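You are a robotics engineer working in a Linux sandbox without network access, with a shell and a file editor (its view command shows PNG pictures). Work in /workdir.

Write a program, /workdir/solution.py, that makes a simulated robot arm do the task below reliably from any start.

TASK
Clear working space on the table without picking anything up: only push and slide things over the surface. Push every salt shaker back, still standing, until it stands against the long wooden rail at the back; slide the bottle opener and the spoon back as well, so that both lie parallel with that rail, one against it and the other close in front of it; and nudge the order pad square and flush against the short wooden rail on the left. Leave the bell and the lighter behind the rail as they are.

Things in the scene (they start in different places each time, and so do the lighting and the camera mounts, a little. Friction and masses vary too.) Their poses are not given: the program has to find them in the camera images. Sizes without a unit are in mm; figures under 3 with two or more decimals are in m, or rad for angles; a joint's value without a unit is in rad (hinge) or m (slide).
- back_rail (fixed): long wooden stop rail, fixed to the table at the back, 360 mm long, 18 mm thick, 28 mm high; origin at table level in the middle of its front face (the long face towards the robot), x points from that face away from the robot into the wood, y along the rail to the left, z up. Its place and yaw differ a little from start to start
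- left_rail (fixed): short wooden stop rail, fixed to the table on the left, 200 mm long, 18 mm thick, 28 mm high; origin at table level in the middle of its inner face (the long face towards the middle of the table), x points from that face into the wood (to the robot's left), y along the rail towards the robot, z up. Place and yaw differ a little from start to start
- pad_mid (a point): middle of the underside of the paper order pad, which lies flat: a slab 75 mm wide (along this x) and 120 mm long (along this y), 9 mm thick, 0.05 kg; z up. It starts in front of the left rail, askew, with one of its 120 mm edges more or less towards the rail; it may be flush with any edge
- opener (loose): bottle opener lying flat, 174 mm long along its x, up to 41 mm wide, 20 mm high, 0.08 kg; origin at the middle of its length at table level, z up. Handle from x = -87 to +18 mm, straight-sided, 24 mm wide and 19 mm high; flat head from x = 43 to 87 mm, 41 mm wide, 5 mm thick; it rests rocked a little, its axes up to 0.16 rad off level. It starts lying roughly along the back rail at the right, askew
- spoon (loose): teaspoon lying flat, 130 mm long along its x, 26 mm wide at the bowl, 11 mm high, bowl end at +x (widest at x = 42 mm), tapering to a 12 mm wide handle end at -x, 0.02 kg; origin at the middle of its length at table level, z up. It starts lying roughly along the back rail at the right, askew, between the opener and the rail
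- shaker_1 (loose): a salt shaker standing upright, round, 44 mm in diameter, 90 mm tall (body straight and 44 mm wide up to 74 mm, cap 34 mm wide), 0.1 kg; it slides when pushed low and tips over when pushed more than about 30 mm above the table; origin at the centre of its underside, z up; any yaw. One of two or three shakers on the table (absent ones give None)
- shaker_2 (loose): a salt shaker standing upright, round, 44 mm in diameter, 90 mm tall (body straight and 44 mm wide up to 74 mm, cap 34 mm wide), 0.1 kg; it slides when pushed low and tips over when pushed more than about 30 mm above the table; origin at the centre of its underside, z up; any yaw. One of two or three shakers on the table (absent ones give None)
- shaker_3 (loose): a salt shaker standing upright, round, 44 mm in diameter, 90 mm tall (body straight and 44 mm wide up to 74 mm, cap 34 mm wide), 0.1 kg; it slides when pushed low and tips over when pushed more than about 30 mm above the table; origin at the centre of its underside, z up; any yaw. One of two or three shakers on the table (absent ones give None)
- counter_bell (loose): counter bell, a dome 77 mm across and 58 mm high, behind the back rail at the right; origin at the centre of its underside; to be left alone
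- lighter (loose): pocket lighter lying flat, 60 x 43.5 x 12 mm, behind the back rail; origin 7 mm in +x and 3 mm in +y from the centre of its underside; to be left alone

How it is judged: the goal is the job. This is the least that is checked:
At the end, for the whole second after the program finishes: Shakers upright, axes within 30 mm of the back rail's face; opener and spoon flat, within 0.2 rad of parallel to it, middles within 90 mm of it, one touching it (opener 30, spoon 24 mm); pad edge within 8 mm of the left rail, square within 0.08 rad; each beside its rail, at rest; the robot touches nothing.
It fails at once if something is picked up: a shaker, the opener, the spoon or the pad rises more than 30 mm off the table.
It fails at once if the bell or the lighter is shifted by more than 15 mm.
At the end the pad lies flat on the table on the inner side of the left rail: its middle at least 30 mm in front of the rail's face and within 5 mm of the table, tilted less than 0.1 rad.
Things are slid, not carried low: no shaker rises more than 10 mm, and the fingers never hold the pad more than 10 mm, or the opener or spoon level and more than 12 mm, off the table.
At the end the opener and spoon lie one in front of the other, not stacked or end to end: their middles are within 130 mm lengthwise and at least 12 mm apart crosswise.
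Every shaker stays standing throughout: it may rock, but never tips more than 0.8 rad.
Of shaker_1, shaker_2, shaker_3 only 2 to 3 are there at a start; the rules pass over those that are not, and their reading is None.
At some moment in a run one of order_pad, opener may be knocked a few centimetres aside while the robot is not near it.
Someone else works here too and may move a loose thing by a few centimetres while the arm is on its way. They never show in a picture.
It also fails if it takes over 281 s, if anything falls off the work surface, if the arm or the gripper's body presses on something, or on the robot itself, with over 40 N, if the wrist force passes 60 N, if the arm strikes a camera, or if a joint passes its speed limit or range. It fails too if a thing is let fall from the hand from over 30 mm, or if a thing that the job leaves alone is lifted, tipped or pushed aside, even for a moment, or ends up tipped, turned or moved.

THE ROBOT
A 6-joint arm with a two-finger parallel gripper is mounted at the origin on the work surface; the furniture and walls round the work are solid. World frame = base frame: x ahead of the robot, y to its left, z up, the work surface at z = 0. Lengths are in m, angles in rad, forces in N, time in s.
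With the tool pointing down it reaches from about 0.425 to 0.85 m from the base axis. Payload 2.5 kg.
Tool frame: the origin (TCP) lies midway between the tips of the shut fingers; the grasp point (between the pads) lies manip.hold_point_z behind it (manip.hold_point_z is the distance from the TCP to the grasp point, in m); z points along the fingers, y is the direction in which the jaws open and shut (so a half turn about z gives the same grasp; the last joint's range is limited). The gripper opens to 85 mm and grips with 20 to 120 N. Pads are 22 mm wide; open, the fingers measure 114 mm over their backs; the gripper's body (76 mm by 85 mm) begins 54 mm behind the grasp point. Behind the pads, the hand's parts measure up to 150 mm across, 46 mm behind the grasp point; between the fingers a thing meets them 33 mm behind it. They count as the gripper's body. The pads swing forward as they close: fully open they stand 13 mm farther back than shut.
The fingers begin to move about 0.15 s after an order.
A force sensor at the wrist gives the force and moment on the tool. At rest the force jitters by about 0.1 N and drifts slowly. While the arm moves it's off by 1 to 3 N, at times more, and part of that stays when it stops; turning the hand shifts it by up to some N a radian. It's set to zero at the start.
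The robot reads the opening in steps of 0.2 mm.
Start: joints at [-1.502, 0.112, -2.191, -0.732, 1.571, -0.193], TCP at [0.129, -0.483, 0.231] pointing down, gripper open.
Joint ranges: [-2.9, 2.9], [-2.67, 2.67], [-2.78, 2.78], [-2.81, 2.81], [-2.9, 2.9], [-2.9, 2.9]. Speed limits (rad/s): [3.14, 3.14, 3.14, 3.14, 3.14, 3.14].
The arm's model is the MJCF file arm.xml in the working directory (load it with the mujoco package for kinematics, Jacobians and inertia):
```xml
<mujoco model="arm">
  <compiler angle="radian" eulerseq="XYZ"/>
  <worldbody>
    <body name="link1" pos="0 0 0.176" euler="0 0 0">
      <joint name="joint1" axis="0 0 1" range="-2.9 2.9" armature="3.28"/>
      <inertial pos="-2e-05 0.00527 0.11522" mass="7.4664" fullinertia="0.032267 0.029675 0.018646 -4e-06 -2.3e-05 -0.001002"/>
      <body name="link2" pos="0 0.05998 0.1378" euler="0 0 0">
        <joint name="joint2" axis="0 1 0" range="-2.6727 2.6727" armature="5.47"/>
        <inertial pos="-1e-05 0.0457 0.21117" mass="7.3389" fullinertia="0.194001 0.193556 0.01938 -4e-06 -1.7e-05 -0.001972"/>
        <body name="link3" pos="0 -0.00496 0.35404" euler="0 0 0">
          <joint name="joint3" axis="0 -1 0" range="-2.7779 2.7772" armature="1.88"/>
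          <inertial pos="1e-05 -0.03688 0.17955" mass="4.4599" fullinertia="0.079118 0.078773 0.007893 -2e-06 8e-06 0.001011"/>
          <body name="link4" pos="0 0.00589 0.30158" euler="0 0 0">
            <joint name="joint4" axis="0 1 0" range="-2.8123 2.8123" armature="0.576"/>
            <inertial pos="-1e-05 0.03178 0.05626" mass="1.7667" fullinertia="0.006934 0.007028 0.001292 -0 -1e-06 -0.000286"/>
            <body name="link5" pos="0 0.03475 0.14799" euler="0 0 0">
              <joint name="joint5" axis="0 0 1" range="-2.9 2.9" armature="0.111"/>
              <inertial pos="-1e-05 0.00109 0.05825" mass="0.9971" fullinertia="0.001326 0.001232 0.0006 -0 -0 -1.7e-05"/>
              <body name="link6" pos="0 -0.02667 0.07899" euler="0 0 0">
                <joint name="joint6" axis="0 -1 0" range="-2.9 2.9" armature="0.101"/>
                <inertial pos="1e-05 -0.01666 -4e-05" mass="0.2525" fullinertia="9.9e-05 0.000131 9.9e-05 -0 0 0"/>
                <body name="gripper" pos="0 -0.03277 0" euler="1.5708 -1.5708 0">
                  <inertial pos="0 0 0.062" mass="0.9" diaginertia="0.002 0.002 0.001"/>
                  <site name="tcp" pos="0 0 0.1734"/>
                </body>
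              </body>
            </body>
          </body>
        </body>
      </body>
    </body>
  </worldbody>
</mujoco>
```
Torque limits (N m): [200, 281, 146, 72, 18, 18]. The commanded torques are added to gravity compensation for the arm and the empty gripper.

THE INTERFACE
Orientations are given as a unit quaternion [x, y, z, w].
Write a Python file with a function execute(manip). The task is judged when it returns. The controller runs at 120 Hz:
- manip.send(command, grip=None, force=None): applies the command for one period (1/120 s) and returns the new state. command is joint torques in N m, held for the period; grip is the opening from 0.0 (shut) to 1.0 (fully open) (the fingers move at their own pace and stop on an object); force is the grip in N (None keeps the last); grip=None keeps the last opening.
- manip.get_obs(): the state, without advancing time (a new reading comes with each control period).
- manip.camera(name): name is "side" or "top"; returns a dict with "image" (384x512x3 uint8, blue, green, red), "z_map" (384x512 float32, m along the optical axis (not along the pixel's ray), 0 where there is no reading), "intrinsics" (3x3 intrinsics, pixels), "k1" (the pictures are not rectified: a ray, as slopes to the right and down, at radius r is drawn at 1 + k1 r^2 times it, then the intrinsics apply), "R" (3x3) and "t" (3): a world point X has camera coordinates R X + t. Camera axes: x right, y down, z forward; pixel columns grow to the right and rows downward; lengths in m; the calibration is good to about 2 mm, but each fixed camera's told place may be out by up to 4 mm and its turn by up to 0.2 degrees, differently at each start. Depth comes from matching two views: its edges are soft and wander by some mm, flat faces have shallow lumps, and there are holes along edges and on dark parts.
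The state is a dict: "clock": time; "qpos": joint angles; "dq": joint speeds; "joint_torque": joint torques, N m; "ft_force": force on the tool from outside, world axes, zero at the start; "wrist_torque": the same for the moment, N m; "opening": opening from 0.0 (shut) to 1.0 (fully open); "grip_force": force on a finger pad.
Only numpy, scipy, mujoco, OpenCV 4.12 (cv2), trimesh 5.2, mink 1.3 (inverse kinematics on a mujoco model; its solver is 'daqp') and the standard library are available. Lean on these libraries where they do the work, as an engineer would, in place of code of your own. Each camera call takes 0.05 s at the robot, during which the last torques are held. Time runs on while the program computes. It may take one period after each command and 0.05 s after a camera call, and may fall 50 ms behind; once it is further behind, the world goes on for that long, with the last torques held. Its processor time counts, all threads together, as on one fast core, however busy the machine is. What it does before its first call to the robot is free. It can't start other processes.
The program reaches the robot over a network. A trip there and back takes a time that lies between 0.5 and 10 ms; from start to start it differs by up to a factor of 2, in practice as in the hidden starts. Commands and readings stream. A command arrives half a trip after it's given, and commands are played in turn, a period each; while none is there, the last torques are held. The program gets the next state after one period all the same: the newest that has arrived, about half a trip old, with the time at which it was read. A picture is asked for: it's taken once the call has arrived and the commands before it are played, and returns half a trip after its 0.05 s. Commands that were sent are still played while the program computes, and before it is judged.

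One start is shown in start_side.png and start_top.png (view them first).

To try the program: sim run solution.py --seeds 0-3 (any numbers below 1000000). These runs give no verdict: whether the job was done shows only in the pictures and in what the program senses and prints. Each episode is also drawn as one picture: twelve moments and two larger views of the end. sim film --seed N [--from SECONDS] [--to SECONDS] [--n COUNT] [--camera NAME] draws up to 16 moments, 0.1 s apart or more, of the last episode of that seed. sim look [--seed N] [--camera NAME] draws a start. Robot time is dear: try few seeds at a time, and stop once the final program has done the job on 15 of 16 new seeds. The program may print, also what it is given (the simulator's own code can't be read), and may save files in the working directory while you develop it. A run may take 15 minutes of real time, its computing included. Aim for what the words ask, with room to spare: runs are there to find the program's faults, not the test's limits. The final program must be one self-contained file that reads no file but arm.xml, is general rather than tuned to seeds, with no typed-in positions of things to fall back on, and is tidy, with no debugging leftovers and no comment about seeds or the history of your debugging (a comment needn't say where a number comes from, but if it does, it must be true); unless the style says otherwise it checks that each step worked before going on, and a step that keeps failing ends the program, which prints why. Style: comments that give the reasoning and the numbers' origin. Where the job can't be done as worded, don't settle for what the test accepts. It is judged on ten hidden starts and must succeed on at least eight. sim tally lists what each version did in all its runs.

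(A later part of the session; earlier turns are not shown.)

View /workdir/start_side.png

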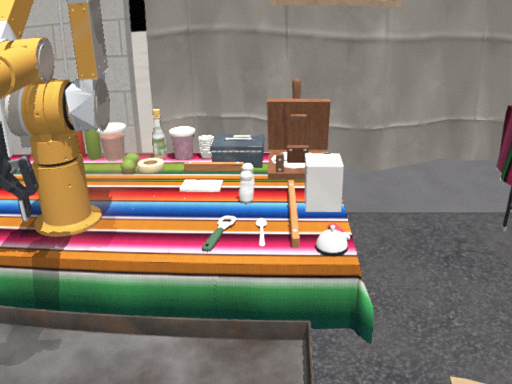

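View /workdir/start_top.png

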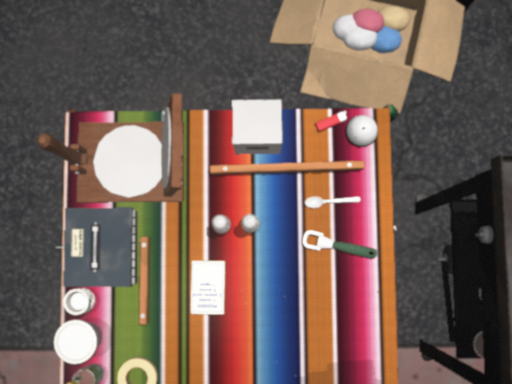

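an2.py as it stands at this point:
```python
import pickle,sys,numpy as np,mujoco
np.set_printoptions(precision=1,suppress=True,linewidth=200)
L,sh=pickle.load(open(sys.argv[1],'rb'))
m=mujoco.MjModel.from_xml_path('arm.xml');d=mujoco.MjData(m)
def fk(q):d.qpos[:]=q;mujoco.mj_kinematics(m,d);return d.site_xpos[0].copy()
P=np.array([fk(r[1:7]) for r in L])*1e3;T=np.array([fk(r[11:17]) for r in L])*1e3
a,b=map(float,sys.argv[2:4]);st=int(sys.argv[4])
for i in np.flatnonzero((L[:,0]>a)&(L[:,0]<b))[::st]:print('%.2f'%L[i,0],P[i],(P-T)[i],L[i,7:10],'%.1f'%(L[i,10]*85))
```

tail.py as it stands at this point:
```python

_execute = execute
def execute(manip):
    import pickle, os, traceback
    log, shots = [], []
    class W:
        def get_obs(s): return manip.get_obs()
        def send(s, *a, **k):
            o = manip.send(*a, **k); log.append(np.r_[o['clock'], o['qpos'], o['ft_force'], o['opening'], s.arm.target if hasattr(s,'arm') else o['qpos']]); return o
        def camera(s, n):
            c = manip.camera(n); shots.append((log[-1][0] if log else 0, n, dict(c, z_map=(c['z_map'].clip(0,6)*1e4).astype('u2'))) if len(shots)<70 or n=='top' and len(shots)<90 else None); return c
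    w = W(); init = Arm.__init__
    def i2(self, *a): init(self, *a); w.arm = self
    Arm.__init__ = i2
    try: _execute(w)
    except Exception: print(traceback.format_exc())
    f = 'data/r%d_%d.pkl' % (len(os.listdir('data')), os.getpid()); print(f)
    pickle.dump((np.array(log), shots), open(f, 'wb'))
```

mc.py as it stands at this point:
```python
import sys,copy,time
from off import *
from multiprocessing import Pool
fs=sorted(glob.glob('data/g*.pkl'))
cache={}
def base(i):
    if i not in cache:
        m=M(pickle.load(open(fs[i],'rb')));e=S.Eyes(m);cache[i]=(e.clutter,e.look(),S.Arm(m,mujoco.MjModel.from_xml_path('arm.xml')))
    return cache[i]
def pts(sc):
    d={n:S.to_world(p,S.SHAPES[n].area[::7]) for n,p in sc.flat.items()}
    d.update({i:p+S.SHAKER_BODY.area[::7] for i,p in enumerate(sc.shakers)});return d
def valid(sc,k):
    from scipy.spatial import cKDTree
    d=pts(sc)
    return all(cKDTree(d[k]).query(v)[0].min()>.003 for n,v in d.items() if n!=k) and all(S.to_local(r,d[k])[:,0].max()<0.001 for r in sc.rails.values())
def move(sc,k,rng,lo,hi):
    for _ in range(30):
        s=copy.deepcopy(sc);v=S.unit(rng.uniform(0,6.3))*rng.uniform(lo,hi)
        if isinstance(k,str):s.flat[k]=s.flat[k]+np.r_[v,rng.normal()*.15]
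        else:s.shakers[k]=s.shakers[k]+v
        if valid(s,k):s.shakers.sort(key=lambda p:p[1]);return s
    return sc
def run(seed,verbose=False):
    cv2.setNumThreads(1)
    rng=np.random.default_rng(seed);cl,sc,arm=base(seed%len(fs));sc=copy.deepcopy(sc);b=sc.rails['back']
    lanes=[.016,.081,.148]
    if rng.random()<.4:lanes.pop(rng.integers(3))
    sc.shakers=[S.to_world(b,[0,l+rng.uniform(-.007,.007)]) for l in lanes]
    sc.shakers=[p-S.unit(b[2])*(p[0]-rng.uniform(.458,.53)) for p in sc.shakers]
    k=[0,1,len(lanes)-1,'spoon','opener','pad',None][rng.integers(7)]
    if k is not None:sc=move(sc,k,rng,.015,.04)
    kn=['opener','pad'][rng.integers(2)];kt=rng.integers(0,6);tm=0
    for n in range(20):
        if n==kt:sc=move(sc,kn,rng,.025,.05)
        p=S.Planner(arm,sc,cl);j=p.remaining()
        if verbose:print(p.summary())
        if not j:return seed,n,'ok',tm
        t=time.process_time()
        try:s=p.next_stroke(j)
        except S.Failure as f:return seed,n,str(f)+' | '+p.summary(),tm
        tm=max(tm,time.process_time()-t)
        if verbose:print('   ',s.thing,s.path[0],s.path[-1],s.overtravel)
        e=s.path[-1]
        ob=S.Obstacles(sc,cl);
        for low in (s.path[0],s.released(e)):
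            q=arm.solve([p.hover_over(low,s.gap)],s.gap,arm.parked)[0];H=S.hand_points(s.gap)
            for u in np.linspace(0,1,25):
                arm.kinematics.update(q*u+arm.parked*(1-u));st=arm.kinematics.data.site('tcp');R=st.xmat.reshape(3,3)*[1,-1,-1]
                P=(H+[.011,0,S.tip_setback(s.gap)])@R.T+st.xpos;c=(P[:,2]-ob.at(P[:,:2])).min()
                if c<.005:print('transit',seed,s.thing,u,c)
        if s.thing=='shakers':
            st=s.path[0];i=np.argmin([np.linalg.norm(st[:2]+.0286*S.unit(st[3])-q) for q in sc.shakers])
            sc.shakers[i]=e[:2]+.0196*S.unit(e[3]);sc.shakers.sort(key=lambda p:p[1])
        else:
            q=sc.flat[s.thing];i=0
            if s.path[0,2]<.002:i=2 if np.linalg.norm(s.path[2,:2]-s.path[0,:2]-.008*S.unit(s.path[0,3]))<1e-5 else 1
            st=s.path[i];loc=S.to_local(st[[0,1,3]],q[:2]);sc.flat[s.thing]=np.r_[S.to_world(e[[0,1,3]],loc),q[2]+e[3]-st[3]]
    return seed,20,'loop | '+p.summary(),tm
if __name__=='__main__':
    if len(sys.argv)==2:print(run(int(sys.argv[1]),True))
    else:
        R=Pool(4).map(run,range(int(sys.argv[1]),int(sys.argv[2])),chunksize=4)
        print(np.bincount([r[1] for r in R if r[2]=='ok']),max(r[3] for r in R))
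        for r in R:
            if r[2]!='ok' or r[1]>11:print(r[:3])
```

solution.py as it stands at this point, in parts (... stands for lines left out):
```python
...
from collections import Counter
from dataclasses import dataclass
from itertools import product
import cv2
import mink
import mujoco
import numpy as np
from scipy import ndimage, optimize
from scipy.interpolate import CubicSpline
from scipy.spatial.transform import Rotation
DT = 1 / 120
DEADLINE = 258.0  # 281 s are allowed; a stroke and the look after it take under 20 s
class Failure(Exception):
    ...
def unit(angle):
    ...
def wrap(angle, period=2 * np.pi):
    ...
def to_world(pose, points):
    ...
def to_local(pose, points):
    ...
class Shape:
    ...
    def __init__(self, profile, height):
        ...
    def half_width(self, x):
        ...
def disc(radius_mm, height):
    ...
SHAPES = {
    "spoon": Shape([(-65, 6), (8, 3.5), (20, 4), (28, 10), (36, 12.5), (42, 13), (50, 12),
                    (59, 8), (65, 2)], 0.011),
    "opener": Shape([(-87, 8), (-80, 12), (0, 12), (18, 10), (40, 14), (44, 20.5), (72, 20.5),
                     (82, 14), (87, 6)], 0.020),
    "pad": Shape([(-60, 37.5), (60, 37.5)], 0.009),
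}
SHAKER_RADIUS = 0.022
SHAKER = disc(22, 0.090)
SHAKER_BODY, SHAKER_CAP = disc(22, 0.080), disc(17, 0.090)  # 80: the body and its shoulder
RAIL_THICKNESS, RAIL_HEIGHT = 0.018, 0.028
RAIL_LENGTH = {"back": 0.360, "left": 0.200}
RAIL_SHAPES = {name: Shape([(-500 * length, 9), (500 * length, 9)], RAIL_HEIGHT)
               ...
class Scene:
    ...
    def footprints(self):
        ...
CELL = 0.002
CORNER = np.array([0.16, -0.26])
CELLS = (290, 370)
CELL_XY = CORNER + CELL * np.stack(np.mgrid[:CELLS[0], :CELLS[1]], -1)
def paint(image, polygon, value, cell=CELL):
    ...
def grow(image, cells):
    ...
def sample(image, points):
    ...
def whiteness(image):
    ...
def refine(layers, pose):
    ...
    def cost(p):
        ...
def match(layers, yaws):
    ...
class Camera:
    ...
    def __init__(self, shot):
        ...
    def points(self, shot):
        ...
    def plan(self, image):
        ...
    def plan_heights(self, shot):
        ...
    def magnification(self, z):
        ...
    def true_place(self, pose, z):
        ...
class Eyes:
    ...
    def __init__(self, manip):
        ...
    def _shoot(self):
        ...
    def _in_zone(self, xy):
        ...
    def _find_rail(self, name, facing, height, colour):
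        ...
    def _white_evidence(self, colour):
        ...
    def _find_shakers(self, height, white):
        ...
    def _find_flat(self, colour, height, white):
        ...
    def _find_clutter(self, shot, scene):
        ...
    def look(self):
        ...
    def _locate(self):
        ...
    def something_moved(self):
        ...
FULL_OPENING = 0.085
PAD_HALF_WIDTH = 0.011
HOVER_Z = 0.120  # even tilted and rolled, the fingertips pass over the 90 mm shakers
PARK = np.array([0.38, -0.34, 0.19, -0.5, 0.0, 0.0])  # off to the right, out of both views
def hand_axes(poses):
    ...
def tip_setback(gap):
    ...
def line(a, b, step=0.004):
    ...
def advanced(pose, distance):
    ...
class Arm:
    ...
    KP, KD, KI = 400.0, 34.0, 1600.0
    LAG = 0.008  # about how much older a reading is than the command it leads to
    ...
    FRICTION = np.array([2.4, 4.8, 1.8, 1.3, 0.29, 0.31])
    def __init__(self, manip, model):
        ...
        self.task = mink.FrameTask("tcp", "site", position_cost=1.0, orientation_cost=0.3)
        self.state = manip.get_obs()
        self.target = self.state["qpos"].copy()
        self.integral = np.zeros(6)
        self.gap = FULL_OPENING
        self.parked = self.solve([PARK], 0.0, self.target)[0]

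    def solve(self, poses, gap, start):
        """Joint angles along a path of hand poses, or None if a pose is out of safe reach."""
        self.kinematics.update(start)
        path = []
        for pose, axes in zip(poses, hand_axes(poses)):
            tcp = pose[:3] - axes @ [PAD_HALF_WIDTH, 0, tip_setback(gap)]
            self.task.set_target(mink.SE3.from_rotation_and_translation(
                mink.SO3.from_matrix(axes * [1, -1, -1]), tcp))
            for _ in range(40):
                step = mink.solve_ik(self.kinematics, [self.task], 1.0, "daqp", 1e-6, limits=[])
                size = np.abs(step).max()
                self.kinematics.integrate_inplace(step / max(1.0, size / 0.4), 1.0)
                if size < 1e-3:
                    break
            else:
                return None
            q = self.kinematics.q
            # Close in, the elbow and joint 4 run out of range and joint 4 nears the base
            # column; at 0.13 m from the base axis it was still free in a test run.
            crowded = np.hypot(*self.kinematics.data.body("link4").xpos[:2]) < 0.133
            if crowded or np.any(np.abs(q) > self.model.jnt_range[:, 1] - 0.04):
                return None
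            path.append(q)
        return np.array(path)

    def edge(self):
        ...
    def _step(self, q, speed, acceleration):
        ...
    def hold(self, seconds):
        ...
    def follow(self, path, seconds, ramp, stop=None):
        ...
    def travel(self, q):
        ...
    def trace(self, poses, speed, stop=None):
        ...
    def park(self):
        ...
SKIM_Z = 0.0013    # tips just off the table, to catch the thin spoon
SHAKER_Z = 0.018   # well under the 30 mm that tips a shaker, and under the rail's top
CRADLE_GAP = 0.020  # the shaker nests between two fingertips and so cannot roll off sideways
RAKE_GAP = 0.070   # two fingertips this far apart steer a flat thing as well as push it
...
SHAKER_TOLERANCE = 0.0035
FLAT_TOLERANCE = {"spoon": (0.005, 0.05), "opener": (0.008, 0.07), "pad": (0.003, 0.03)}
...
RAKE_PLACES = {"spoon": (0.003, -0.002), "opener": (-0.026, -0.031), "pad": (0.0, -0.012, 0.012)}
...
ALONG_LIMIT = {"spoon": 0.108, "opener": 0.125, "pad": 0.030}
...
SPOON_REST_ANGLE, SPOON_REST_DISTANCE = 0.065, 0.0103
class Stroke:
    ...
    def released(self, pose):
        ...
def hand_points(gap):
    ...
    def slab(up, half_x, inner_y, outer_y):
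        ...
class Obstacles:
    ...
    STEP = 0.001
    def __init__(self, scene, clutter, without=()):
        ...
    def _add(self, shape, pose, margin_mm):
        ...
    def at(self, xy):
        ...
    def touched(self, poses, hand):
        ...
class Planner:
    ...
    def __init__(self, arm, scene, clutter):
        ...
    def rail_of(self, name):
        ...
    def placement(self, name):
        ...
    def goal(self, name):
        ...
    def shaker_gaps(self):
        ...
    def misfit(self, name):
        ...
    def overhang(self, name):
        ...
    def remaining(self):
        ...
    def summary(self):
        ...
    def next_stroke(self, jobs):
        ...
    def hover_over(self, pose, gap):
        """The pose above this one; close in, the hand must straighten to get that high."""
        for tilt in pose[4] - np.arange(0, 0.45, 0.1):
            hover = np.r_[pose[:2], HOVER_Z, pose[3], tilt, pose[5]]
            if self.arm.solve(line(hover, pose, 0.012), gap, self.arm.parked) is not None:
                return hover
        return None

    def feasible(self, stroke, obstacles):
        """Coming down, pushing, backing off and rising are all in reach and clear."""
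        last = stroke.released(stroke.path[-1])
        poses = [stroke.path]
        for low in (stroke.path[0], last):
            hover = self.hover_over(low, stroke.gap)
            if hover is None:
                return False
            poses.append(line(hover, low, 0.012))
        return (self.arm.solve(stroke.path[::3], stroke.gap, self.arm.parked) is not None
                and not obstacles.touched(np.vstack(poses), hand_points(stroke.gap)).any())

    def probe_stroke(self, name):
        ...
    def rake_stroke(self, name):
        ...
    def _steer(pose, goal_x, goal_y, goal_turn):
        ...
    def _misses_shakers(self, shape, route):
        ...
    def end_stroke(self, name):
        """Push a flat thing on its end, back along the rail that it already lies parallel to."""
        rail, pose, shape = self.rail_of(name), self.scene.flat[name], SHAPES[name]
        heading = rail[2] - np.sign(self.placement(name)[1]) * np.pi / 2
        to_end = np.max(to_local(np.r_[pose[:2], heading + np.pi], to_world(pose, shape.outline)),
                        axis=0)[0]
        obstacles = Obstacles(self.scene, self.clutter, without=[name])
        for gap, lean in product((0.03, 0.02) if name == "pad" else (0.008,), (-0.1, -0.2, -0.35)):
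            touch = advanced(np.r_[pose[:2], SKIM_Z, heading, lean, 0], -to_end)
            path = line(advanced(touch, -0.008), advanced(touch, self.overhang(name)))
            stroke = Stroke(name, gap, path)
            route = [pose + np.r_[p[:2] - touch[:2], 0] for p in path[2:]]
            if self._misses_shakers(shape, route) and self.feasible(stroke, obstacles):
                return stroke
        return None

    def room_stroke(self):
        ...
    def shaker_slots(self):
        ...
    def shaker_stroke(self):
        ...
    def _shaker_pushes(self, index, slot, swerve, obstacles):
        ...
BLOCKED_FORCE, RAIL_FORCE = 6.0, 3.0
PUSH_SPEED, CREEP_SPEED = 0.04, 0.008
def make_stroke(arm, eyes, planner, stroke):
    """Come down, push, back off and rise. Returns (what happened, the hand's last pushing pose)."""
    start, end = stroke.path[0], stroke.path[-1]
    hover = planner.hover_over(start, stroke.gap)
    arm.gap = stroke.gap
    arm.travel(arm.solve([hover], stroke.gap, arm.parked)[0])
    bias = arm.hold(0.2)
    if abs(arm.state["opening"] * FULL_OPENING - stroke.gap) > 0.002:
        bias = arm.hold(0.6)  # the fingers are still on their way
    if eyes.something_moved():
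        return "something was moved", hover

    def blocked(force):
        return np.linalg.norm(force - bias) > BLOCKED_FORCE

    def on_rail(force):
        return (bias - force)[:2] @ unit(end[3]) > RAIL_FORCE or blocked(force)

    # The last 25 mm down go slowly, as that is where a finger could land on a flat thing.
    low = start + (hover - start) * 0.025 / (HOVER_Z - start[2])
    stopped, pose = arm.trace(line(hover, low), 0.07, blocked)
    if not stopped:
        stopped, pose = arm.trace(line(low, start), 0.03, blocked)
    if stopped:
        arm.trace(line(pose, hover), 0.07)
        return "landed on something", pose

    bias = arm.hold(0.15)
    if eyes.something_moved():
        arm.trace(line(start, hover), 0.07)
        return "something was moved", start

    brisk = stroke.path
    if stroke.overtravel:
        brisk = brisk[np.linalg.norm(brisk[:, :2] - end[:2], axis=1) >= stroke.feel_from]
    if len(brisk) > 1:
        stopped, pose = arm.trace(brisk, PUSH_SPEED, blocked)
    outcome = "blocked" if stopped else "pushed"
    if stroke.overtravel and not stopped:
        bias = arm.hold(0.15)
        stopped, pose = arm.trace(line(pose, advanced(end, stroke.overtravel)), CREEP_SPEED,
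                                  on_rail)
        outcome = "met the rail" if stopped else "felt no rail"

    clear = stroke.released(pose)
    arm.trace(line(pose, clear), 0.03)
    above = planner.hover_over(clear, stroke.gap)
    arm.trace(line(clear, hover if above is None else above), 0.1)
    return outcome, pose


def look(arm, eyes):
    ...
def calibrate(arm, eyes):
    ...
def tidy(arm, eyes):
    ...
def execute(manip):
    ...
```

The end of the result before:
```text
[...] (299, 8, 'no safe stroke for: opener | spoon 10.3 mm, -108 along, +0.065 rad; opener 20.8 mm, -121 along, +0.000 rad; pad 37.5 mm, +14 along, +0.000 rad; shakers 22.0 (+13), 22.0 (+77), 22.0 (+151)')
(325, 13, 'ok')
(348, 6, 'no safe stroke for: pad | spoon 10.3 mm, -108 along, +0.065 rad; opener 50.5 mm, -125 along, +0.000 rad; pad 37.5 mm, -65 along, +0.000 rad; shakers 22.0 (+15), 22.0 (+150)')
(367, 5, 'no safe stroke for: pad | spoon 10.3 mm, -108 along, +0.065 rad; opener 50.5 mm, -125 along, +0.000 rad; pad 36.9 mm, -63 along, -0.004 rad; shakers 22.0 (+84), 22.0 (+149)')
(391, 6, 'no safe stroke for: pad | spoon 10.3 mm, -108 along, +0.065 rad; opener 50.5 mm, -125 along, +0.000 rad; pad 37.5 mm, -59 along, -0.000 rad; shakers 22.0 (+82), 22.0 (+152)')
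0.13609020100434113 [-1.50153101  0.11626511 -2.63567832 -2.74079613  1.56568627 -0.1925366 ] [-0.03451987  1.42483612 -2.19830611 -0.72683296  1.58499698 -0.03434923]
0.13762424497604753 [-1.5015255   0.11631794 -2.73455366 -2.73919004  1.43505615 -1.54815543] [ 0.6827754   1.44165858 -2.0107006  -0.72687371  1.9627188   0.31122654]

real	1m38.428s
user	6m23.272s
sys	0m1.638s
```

```bash
cd /workdir; python - <<'E'
s=open('solution.py').read()
def rep(a,b):
    global s
    assert s.count(a)==1,(s.count(a),a); s=s.replace(a,b)
rep('''        for gap, lean in product((0.03, 0.02) if name == "pad" else (0.008,), (-0.1, -0.2, -0.35)):
            touch = advanced(np.r_[pose[:2], SKIM_Z, heading, lean, 0], -to_end)
''','''        gap = 0.008  # narrow enough to nest the opener's rounded end
        for roll, lean in product((0.0, 0.2, -0.2), (-0.1, -0.2, -0.35)):
            z = SKIM_Z + abs(roll) * 0.013  # rolling dips the outer corner, 13 mm out
            touch = advanced(np.r_[pose[:2], z, heading, lean, roll], -to_end)
''')
open('solution.py','w').write(s)
t=open('tail.py').read()
t=t.replace("len(shots)<70 or n=='top' and len(shots)<90","n=='top' and len(shots)<55")
open('tail.py','w').write(t)
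E
export OMP_NUM_THREADS=1 OPENBLAS_NUM_THREADS=1; for i in 0 12 103 126 273 348 391; do python mc.py $i | tail -1; done
cat > rare.py <<'E'

_tidy = tidy
def tidy(arm, eyes):
    _tidy(arm, eyes)
    def do(f):
        p = look(arm, eyes); print(p.summary()); s = f(p); print(s and s.path[0].round(3), s and make_stroke(arm, eyes, p, s)[0], arm.state['clock'])
    do(lambda p: p.room_stroke())
    do(lambda p: p.rake_stroke('opener'))
    def end(p, n):
        p.overhang = lambda n: 0.025; return p.end_stroke(n)
    do(lambda p: end(p, 'opener'))
    do(lambda p: end(p, 'pad'))
    do(lambda p: end(p, 'pad'))
    p = look(arm, eyes); print(p.summary())
    for h, t, r, z in [(0,.42,0,.018),(0,.42,.35,.018),(0,.33,-.35,.018),(0,.26,0,.018),(0,.1,0,.12),(1.57,-.1,0,.02),(1.57,-.35,0,.12)]:
        xs = np.arange(.50,.25,-.002); P = np.array([[x,.1,z,h,t,r] for x in xs])
        P = P[[arm.solve([q], arm.gap, arm.parked) is not None for q in P]][-12:]
        up = P[0].copy(); up[2] = max(z,.05)
        arm.travel(arm.solve([np.r_[.45,.1,.1,h,0,0]], arm.gap, arm.parked)[0])
        arm.travel(arm.solve([P[0]], arm.gap, arm.parked)[0])
        arm.trace(P, .02); arm.hold(.3)
        print(P[-1].round(3), arm.state['qpos'].round(2), ((arm.state['qpos']-arm.target)*1e3).round(1), arm.integral.round(4))
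    arm.park()
E
cat solution.py rare.py tail.py > dev.py; time sim run dev.py --seeds 17
```

```text
(0, 7, 'no safe stroke for: pad | spoon 10.3 mm, -108 along, +0.065 rad; opener 50.5 mm, -120 along, +0.000 rad; pad 37.5 mm, -68 along, +0.000 rad; shakers 22.0 (+12), 22.0 (+76), 22.0 (+141)', 0.1801993580000003)
(12, 6, 'no safe stroke for: pad | spoon 10.3 mm, -108 along, +0.065 rad; opener 50.5 mm, -120 along, +0.000 rad; pad 37.5 mm, -67 along, +0.000 rad; shakers 22.0 (+12), 22.0 (+77)', 0.11083706999999965)
(103, 6, 'no safe stroke for: pad | spoon 10.3 mm, -108 along, +0.065 rad; opener 50.5 mm, -125 along, +0.000 rad; pad 37.5 mm, -51 along, -0.000 rad; shakers 22.0 (+77), 22.0 (+158)', 0.40313548999999993)
(126, 6, 'no safe stroke for: pad | spoon 10.3 mm, -108 along, +0.065 rad; opener 50.5 mm, -118 along, +0.000 rad; pad 37.5 mm, -54 along, +0.000 rad; shakers 22.0 (+75), 22.0 (+155)', 0.11959086299999999)
(273, 6, 'no safe stroke for: pad | spoon 10.3 mm, -116 along, +0.065 rad; opener 50.5 mm, -125 along, +0.000 rad; pad 37.5 mm, -62 along, +0.000 rad; shakers 22.0 (+18), 22.0 (+153)', 0.059655242000000275)
(348, 6, 'no safe stroke for: pad | spoon 10.3 mm, -108 along, +0.065 rad; opener 50.5 mm, -125 along, +0.000 rad; pad 37.5 mm, -65 along, +0.000 rad; shakers 22.0 (+15), 22.0 (+150)', 0.06997073799999987)
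(391, 6, 'no safe stroke for: pad | spoon 10.3 mm, -108 along, +0.065 rad; opener 50.5 mm, -125 along, +0.000 rad; pad 37.5 mm, -59 along, -0.000 rad; shakers 22.0 (+82), 22.0 (+152)', 0.1474690970000001)
seed 17: ran (188.03 s, 17.79 s of it while the program computed)
  peaks (forces smoothed over 0.04 s; joint_speed as a share of its limit): {'wrist_N': 4.22, 'joint_speed': 0.43}; upsets: ['opener knocked at 49.1 s']
  printed:
     12.2 s  back rail: met the rail
     23.6 s  left rail: met the rail
    camera error +3.6, -1.3 mm
     26.2 s  spoon 73.3 mm, -114 along, -0.182 rad; opener 183.3 mm, -118 along, -0.271 rad; pad 137.3 mm, -23 along, +0.083 rad; shakers 132.3 (+20), 122.9 (+153)
     36.3 s  spoon: met the rail
     37.7 s  spoon 10.1 mm, -107 along, +0.070 rad; opener 183.2 mm, -118 along, -0.271 rad; pad 137.1 mm, -22 along, +0.086 rad; shakers 132.3 (+20), 123.0 (+153)
     48.7 s  opener: pushed
     49.9 s  spoon 10.1 mm, -107 along, +0.070 rad; opener 125.2 mm, -112 along, +0.286 rad; pad 137.2 mm, -22 along, +0.086 rad; shakers 132.3 (+20), 122.9 (+153)
     59.1 s  opener: pushed
     60.4 s  spoon 10.1 mm, -107 along, +0.070 rad; opener 52.2 mm, -110 along, +0.031 rad; pad 137.2 mm, -23 along, +0.086 rad; shakers 132.3 (+20), 122.9 (+153)
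     72.3 s  pad: met the rail
     74.7 s  spoon 10.1 mm, -107 along, +0.070 rad; opener 51.8 mm, -110 along, +0.035 rad; pad 36.2 mm, -22 along, -0.012 rad; shakers 132.2 (+20), 122.8 (+153)
     87.0 s  shakers: met the rail
     89.0 s  spoon 10.1 mm, -107 along, +0.070 rad; opener 52.2 mm, -110 along, +0.031 rad; pad 36.6 mm, -22 along, -0.003 rad; shakers 132.2 (+20), 21.4 (+154)
    101.8 s  shakers: felt no rail
    103.6 s  spoon 10.1 mm, -107 along, +0.070 rad; opener 52.0 mm, -110 along, +0.033 rad; pad 36.7 mm, -22 along, -0.002 rad; shakers 21.3 (+21), 21.4 (+154)
    107.9 s  spoon 10.1 mm, -107 along, +0.070 rad; opener 52.0 mm, -110 along, +0.034 rad; pad 36.6 mm, -22 along, -0.002 rad; shakers 21.4 (+21), 21.4 (+154)
    spoon 10.1 mm, -107 along, +0.070 rad; opener 52.1 mm, -110 along, +0.034 rad; pad 36.2 mm, -22 along, -0.012 rad; shakers 21.3 (+21), 21.4 (+154)
    [ 0.549 -0.066  0.005  1.591  0.     0.   ] pushed 119.3583
    spoon 10.1 mm, -107 along, +0.070 rad; opener 82.1 mm, -110 along, +0.014 rad; pad 36.6 mm, -22 along, -0.002 rad; shakers 21.3 (+21), 21.4 (+154)
    [ 0.499 -0.083  0.001 -0.018 -0.1    0.   ] pushed 130.1333
    spoon 10.1 mm, -107 along, +0.070 rad; opener 51.5 mm, -110 along, +0.028 rad; pad 36.5 mm, -22 along, -0.001 rad; shakers 21.3 (+21), 21.4 (+154)
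    [ 5.480e-01 -1.520e-01  1.000e-03  1.557e+00 -1.000e-01  0.000e+00] pushed 140.775
    spoon 10.1 mm, -107 along, +0.070 rad; opener 53.9 mm, -84 along, +0.054 rad; pad 36.2 mm, -22 along, -0.012 rad; shakers 21.3 (+21), 21.4 (+154)
    None None 143.2417
    spoon 10.1 mm, -107 along, +0.070 rad; opener 54.0 mm, -85 along, +0.054 rad; pad 36.7 mm, -22 along, -0.003 rad; shakers 21.3 (+21), 21.4 (+154)
    None None 145.6167
    spoon 10.1 mm, -107 along, +0.070 rad; opener 53.9 mm, -84 along, +0.051 rad; pad 36.6 mm, -22 along, -0.002 rad; shakers 21.4 (+21), 21.4 (+154)
    [0.452 0.1   0.018 0.    0.42  0.   ] [ 0.01  1.47 -2.45 -2.77  1.57  0.01] [ 0.1 -0.2  0.2  0.1 -0.2 -0.7] [ 0.0003  0.0002 -0.0001 -0.0004 -0.0015  0.0004]
    [0.462 0.1   0.018 0.    0.42  0.35 ] [-0.19  1.5  -2.45 -2.76  1.97 -0.04] [ 0.2 -0.2  0.2  0.1 -0.1  0.3] [-0.0001  0.0002 -0.0001 -0.0004  0.0008 -0.0005]
    [ 0.392  0.1    0.018  0.     0.33  -0.35 ] [ 0.24  1.45 -2.57 -2.71  1.17  0.13] [-0.2 -0.2  0.1  0.1  0.1 -0.3] [ 0.0001  0.0002 -0.0001 -0.0004 -0.0009  0.0004]
    [0.408 0.1   0.018 0.    0.26  0.   ] [ 0.01  1.39 -2.62 -2.69  1.57  0.01] [-0.1 -0.3  0.2  0.1 -0.4  0.5] [ 0.0004  0.0002 -0.0001 -0.0004 -0.0014  0.0017]
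    [0.4  0.1  0.12 0.   0.1  0.  ] [ 0.01  0.47 -2.74 -1.74  1.57  0.01] [ 0.2  0.   0.2  0.1  0.5 -0.9] [ 0.0005  0.0001 -0.0001 -0.0004  0.0012 -0.0015]
    [ 0.352  0.1    0.02   1.57  -0.1    0.   ] [ 0.05  1.   -2.73 -2.16  1.47 -1.52] [-0.1 -0.3  0.2  0.1 -0.2  0.3] [ 0.0003  0.0002 -0.0001 -0.0005 -0.0002  0.0013]
    [ 0.332  0.1    0.12   1.57  -0.35   0.   ] [ 0.21  0.24 -2.74 -1.33  1.23 -1.34] [-0.2  0.2  0.2  0.1 -0.6 -0.3] [ 0.0001 -0.0001 -0.0002 -0.0004  0.0017  0.0004]
    done: everything is in place
    data/r14_1669.pkl
seed 17 drawn, picture: /workdir/pics/film_17_17.png
1 run

real	2m41.738s
user	0m0.021s
sys	0m0.004s
```

```bash
cd /workdir; python an2.py data/r14_1669.pkl 93.5 101 12; sim film --seed 17 --from 94.5 --to 101 --n 12 --camera side
```

```text
93.51 [431.   74.3  61.7] [-0.   0.2 -0.6] [0.7 0.3 0.4] 20.1
93.61 [431.   74.4  54.7] [-0.   0.2 -0.6] [0.2 0.1 0.2] 20.1
93.71 [431.   74.4  47.7] [-0.   0.2 -0.6] [-0.1 -0.2  0.5] 20.1
93.81 [431.   74.4  41.4] [-0.1  0.2 -0.5] [-0.3 -0.1 -0.6] 20.1
93.91 [431.1  74.4  39.8] [0.  0.2 0.3] [-0.1 -0.1 -0.2] 20.1
94.01 [431.   74.4  39.4] [-0.   0.2  0.1] [-0.1  0.1  0.2] 20.1
94.11 [431.   74.4  36.9] [-0.   0.2 -0.4] [ 0.1 -0.2  0.1] 20.1
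94.21 [431.1  74.4  33.9] [ 0.   0.2 -0.4] [0.  0.  0.2] 20.1
94.31 [431.1  74.4  31. ] [ 0.   0.2 -0.3] [-0.1 -0.2  0. ] 20.1
94.41 [431.   74.4  28.1] [-0.   0.2 -0.2] [0.1 0.1 0.3] 20.1
94.51 [431.1  74.2  25. ] [ 0.   0.  -0.3] [-0.1 -0.4  0.1] 20.1
94.61 [431.1  74.2  22.1] [ 0.  -0.  -0.2] [ 0.1  0.4 -0.1] 20.1
94.71 [431.1  74.2  19.1] [ 0.  -0.  -0.2] [-0.  -0.1  0.2] 20.1
94.81 [431.1  74.2  16.1] [ 0.  -0.  -0.2] [-0.1 -0.1  0.3] 20.1
94.91 [431.   74.2  14.6] [-0.  0. -0.] [-0.3 -0.  -0.2] 20.1
95.01 [431.1  74.2  14.7] [0.  0.  0.1] [-0.3  0.  -0.1] 20.1
95.11 [431.1  74.2  14.6] [ 0.  -0.   0.1] [-0.3 -0.  -0.1] 20.1
95.32 [431.8  74.2  14.6] [ 0.1 -0.   0.1] [-1.  -0.1 -0.1] 20.1
95.42 [435.4  73.9  14.9] [ 0.6 -0.2  0.3] [-0.5 -0.1  0. ] 20.1
95.52 [439.2  73.7  14.8] [ 0.5 -0.4  0.2] [-0.2 -0.1  0.3] 20.1
95.62 [443.2  73.6  14.7] [ 0.4 -0.4  0.1] [-0.2  0.2  0.1] 20.1
95.72 [447.1  73.8  14.6] [ 0.4 -0.2  0.1] [-0.7  0.   0. ] 20.1
95.82 [451.1  73.9  14.6] [ 0.3 -0.   0. ] [-0.7 -0.1  0.2] 20.1
95.92 [455.1  74.   14.6] [0.4 0.1 0. ] [-0.9  0.3  0.3] 20.1
96.02 [459.1  74.   14.6] [0.4 0.2 0. ] [-0.3  0.3 -0.2] 20.1
96.12 [463.1  74.   14.6] [0.4 0.3 0. ] [-0.2 -0.2  0.4] 20.1
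96.22 [467.1  74.   14.6] [0.4 0.3 0. ] [-0.3 -0.3 -0.1] 20.1
96.32 [471.1  74.   14.6] [ 0.4  0.4 -0. ] [ 0.2  0.  -0.1] 20.1
96.42 [475.1  74.   14.6] [0.4 0.4 0. ] [-0.3 -0.3 -0.1] 20.1
96.52 [479.1  73.9  14.6] [0.4 0.4 0. ] [-0.4 -0.3  0.3] 20.1
96.62 [483.1  73.9  14.6] [0.4 0.5 0. ] [-0.4 -0.3 -0. ] 20.1
96.72 [487.1  73.9  14.6] [0.4 0.5 0. ] [-0.6  0.1 -0.2] 20.1
96.82 [491.1  73.9  14.5] [ 0.4  0.5 -0. ] [-0.7  0.3  0.2] 20.1
96.92 [495.1  73.8  14.6] [0.4 0.5 0. ] [-0.   0.1  0.8] 20.1
97.02 [499.1  73.8  14.6] [0.4 0.5 0. ] [-0.2 -0.2 -0.3] 20.1
97.12 [503.1  73.5  14.5] [ 0.4  0.3 -0. ] [-0.7  0.3 -0.1] 20.1
97.22 [507.1  73.2  14.6] [0.4 0.1 0. ] [0.1 0.  0.5] 20.1
97.32 [511.1  73.1  14.5] [ 0.3  0.  -0. ] [-0.2  0.3 -0.1] 20.1
97.42 [515.1  73.   14.5] [ 0.4 -0.  -0. ] [-0.7 -0.1 -0.3] 20.1
97.52 [519.1  72.9  14.6] [ 0.4 -0.   0. ] [-0.2 -0.3 -0.3] 20.1
97.62 [523.1  72.9  14.6] [ 0.4 -0.   0. ] [-0.1 -0.3  0.2] 20.1
97.72 [527.   72.9  14.6] [0.3 0.  0. ] [-0.2  0.   0.2] 20.1
97.82 [531.1  72.8  14.6] [0.3 0.  0. ] [-0.6 -0.1  0.3] 20.1
97.92 [535.1  72.8  14.5] [ 0.4  0.  -0. ] [-0.4 -0.3  0.3] 20.1
98.02 [539.1  72.7  14.6] [0.4 0.1 0. ] [-0.2 -0.3  0.2] 20.1
98.12 [542.   72.7  14.6] [0.2 0.  0.1] [ 0.4 -0.3  0.1] 20.1
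98.22 [542.2  72.7  14.5] [-0.1  0.  -0.1] [-0.4 -0.3  0.1] 20.1
98.32 [542.2  72.7  14.5] [-0.1  0.  -0.1] [-0.2 -0.1  0.3] 20.1
98.42 [542.2  72.7  14.5] [-0.1  0.1 -0.1] [-0.3 -0.1  0.3] 20.1
98.52 [542.9  72.6  14.4] [ 0.1  0.  -0.2] [-0.4 -0.   0.3] 20.1
98.62 [543.8  72.6  14.5] [ 0.2 -0.  -0. ] [-0.6 -0.   0.1] 20.1
98.72 [544.6  72.6  14.5] [ 0.2 -0.  -0. ] [-0.3  0.   0.1] 20.1
98.82 [545.3  72.6  14.6] [0.1 0.  0. ] [-0.7 -0.1  0.2] 20.1
98.92 [546.1  72.7  14.5] [ 0.1  0.1 -0. ] [-0.5 -0.1  0. ] 20.1
99.02 [546.9  72.6  14.5] [ 0.1  0.  -0. ] [-0.1  0.  -0.2] 20.1
99.12 [547.7  72.5  14.5] [ 0.1 -0.1 -0. ] [-0.5 -0.1  0.1] 20.1
99.22 [548.5  72.4  14.6] [ 0.1 -0.2  0. ] [-0.4  0.2  0.2] 20.1
99.32 [549.3  72.3  14.5] [ 0.1 -0.2 -0. ] [-0.3  0.  -0.1] 20.1
99.42 [550.1  72.3  14.5] [ 0.1 -0.2 -0. ] [-0.4  0.2 -0.1] 20.1
99.52 [550.8  72.4  14.5] [ 0.  -0.1 -0. ] [-0.5 -0.1  0. ] 20.1
99.62 [551.7  72.4  14.6] [ 0.1 -0.1  0. ] [-0.3  0.1  0.1] 20.1
99.72 [552.5  72.4  14.5] [ 0.1 -0.1 -0. ] [-0.3 -0.1  0. ] 20.1
99.82 [553.3  72.4  14.6] [ 0.1 -0.1  0. ] [-0.4 -0.4  0.1] 20.1
99.92 [554.1  72.3  14.5] [ 0.1 -0.2 -0. ] [-0.3 -0.   0.3] 20.1
100.02 [554.7  72.3  14.4] [-0.1 -0.1 -0.1] [-1.6 -0.2  0.6] 20.1
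100.12 [554.9  72.4  14.3] [-0.4 -0.1 -0.3] [-3.  -0.1  1.3] 20.1
100.22 [554.9  72.4  14.3] [-0.4 -0.1 -0.3] [-2.8  0.   1.5] 20.1
100.32 [553.8  72.4  14.6] [-0.1 -0.1  0. ] [0.3 0.1 0.3] 20.1
100.42 [551.   72.5  14.6] [-0.   0.   0.1] [-0.2 -0.1  0.2] 20.1
100.52 [548.3  72.7  14.6] [0.  0.1 0.1] [-0.2  0.2 -0. ] 20.1
100.62 [547.5  72.7  14.7] [0.2 0.1 0.1] [-0.3 -0.1 -0.1] 20.1
100.72 [547.2  72.6  15.4] [-0.1  0.1  0. ] [-0.2  0.  -1.1] 20.1
100.82 [547.5  72.7  23.6] [0.2 0.1 1.5] [0.5 0.  0.4] 20.1
100.92 [547.5  72.7  33.3] [0.2 0.1 1.3] [-0.3 -0.   0.7] 20.1
picture: /workdir/pics/part_1_17.png
```

View /workdir/pics/part_1_17.png

```bash
cd /workdir; python - <<'E'
s=open('solution.py').read()
def rep(a,b):
    global s
    assert s.count(a)==1,(s.count(a),a); s=s.replace(a,b)
rep('''    def solve(self, poses, gap, start):
        """Joint angles along a path of hand poses, or None if a pose is out of safe reach."""
''','''    def solve(self, poses, gap, start=None):
        """Joint angles along a path of hand poses, or None if a pose is out of safe reach."""
        if start is None:  # the parked posture, swung round and with the hand turned to suit
            start = self.parked.copy()
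            start[0] += np.arctan2(poses[0][1], poses[0][0]) - np.arctan2(PARK[1], PARK[0])
            start[5] = start[0] - poses[0][3]
''')
s=s.replace(", self.arm.parked)",")").replace("stroke.gap, arm.parked)","stroke.gap)")
open('solution.py','w').write(s)
E
export OMP_NUM_THREADS=1 OPENBLAS_NUM_THREADS=1; sed -i 's/,s.gap,arm.parked)/,s.gap)/' mc.py;  for i in 0 12 103 126 273 348 391; do python mc.py $i | tail -1; done
cat > rare.py <<'E'

def tidy(arm, eyes):
    p = look(arm, eyes); print(p.summary())
    s = p.shaker_stroke(); print(make_stroke(arm, eyes, p, s)[0], s.path[-1].round(3))
    p = look(arm, eyes); print(p.summary())
    i = int(np.argmin(p.shaker_gaps())); v = to_local(p.back, p.scene.shakers[i])[1]
    pics = []
    def touch(v, d, gap, tilt, z=.018):
        end = np.r_[to_world(p.back, [d, v]), z, p.back[2], tilt, 0]; st = advanced(end, -.008); arm.gap = gap
        arm.travel(arm.solve([np.r_[st[:2], .12, st[3:]]], gap)[0]) if arm.edge()[2] > .1 else None
        arm.travel(arm.solve([st], gap)[0]); b = arm.hold(.3)
        stop, q = arm.trace(line(st, advanced(end, .012)), .008, lambda f: (b - f)[0] > 3)
        pics.append(manip_.camera('side')['image'][150:260, 230:340])
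        print(gap, tilt, stop, '%.1f' % ((to_local(p.back, q[:2])[0] - d) * 1e3), (arm.state['ft_force'] - b).round(1))
        arm.trace(line(q, st), .04); return st
    manip_ = arm.manip
    for g, t in [(0, .42), (.01, .42), (.02, .42), (.03, .42), (0, .3), (.02, .3)]: st = touch(v, -.044, g, t)
    arm.trace(line(st, st + [0, 0, .1, 0, 0, 0]), .1)
    for g, t in [(0, 0), (0, .3), (0, .42), (.02, .42)]: st = touch(-.11, 0, g, t)
    arm.trace(line(st, st + [0, 0, .1, 0, 0, 0]), .1)
    cv2.imwrite('t.png', cv2.resize(np.vstack([np.hstack(pics[:3]), np.hstack(pics[3:6])]), None, fx=5, fy=5, interpolation=cv2.INTER_CUBIC))
def calibrate(arm, eyes): eyes.offset = np.array([.0036, -.0013])
E
cat solution.py rare.py > dev.py; time sim run dev.py --seeds 17
```

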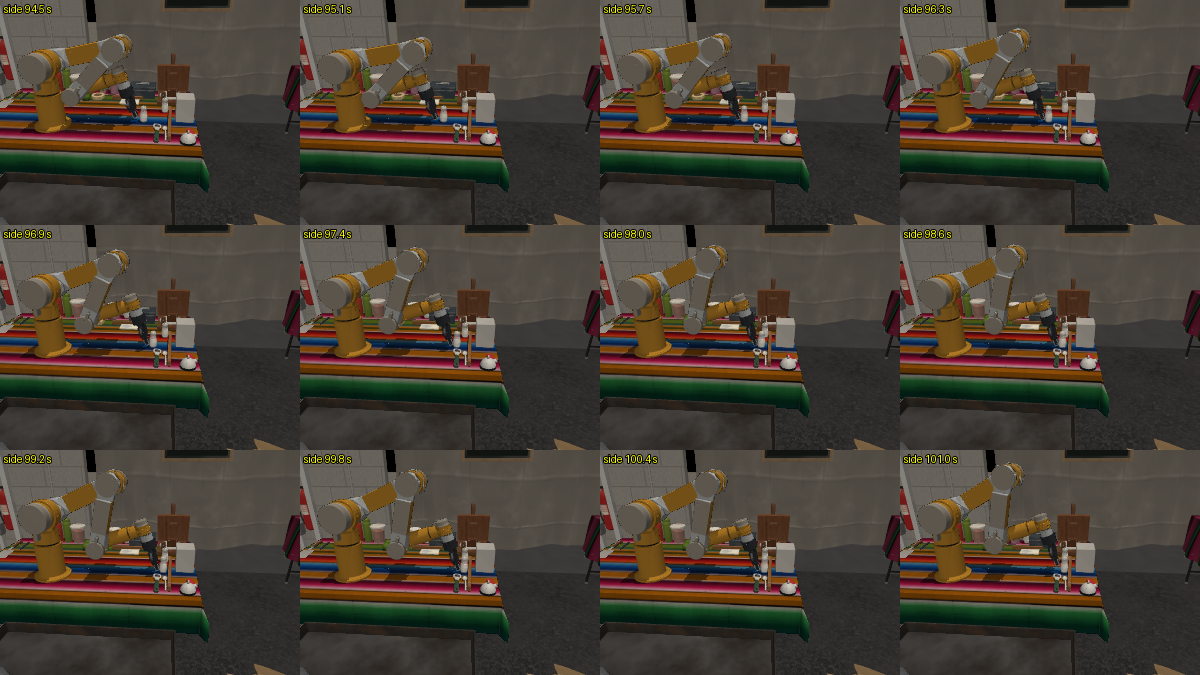

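```text
(0, 8, 'ok', 0.09579972800000025)
(12, 7, 'ok', 0.06316789799999967)
(103, 7, 'ok', 0.37692261000000027)
(126, 7, 'ok', 0.06706055300000013)
(273, 7, 'ok', 0.05930099100000019)
(348, 7, 'ok', 0.06373427800000009)
(391, 7, 'ok', 0.057808639000000106)
seed 17: ran (59.66 s, 3.44 s of it while the program computed)
  peaks (forces smoothed over 0.04 s; joint_speed as a share of its limit): {'wrist_N': 7.72, 'joint_speed': 0.42}; upsets: ['opener knocked at 41.4 s']
  printed:
    spoon 73.3 mm, -114 along, -0.182 rad; opener 183.2 mm, -118 along, -0.271 rad; pad 137.2 mm, -23 along, +0.086 rad; shakers 132.3 (+20), 123.0 (+153)
    met the rail [ 0.563  0.206  0.018 -0.014  0.42   0.   ]
    spoon 73.3 mm, -114 along, -0.182 rad; opener 183.4 mm, -118 along, -0.273 rad; pad 137.3 mm, -22 along, +0.088 rad; shakers 132.2 (+20), 21.5 (+154)
    0 0.42 True 3.7 [-3.4  0.1  1.4]
    0.01 0.42 True 4.4 [-3.5  0.6  0.9]
    0.02 0.42 True 6.3 [-3.1 -0.7  1.2]
    0.03 0.42 True 11.0 [-3.4 -0.1  1.2]
    0 0.3 True 3.2 [-3.4 -0.2  2.2]
    0.02 0.3 True 6.0 [-3.4 -0.1  1.3]
    0 0 True 0.0 [-4.5  0.6  3.8]
    0 0.3 True 1.1 [-3.7  0.1  1.8]
    0 0.42 True 1.4 [-3.8  0.6  2.3]
    0.02 0.42 True 1.4 [-4.   0.1  1.9]
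    done: everything is in place
seed 17 drawn, picture: /workdir/pics/film_18_17.png
1 run

real	0m45.821s
user	0m0.018s
sys	0m0.005s
```

View /workdir/t.png

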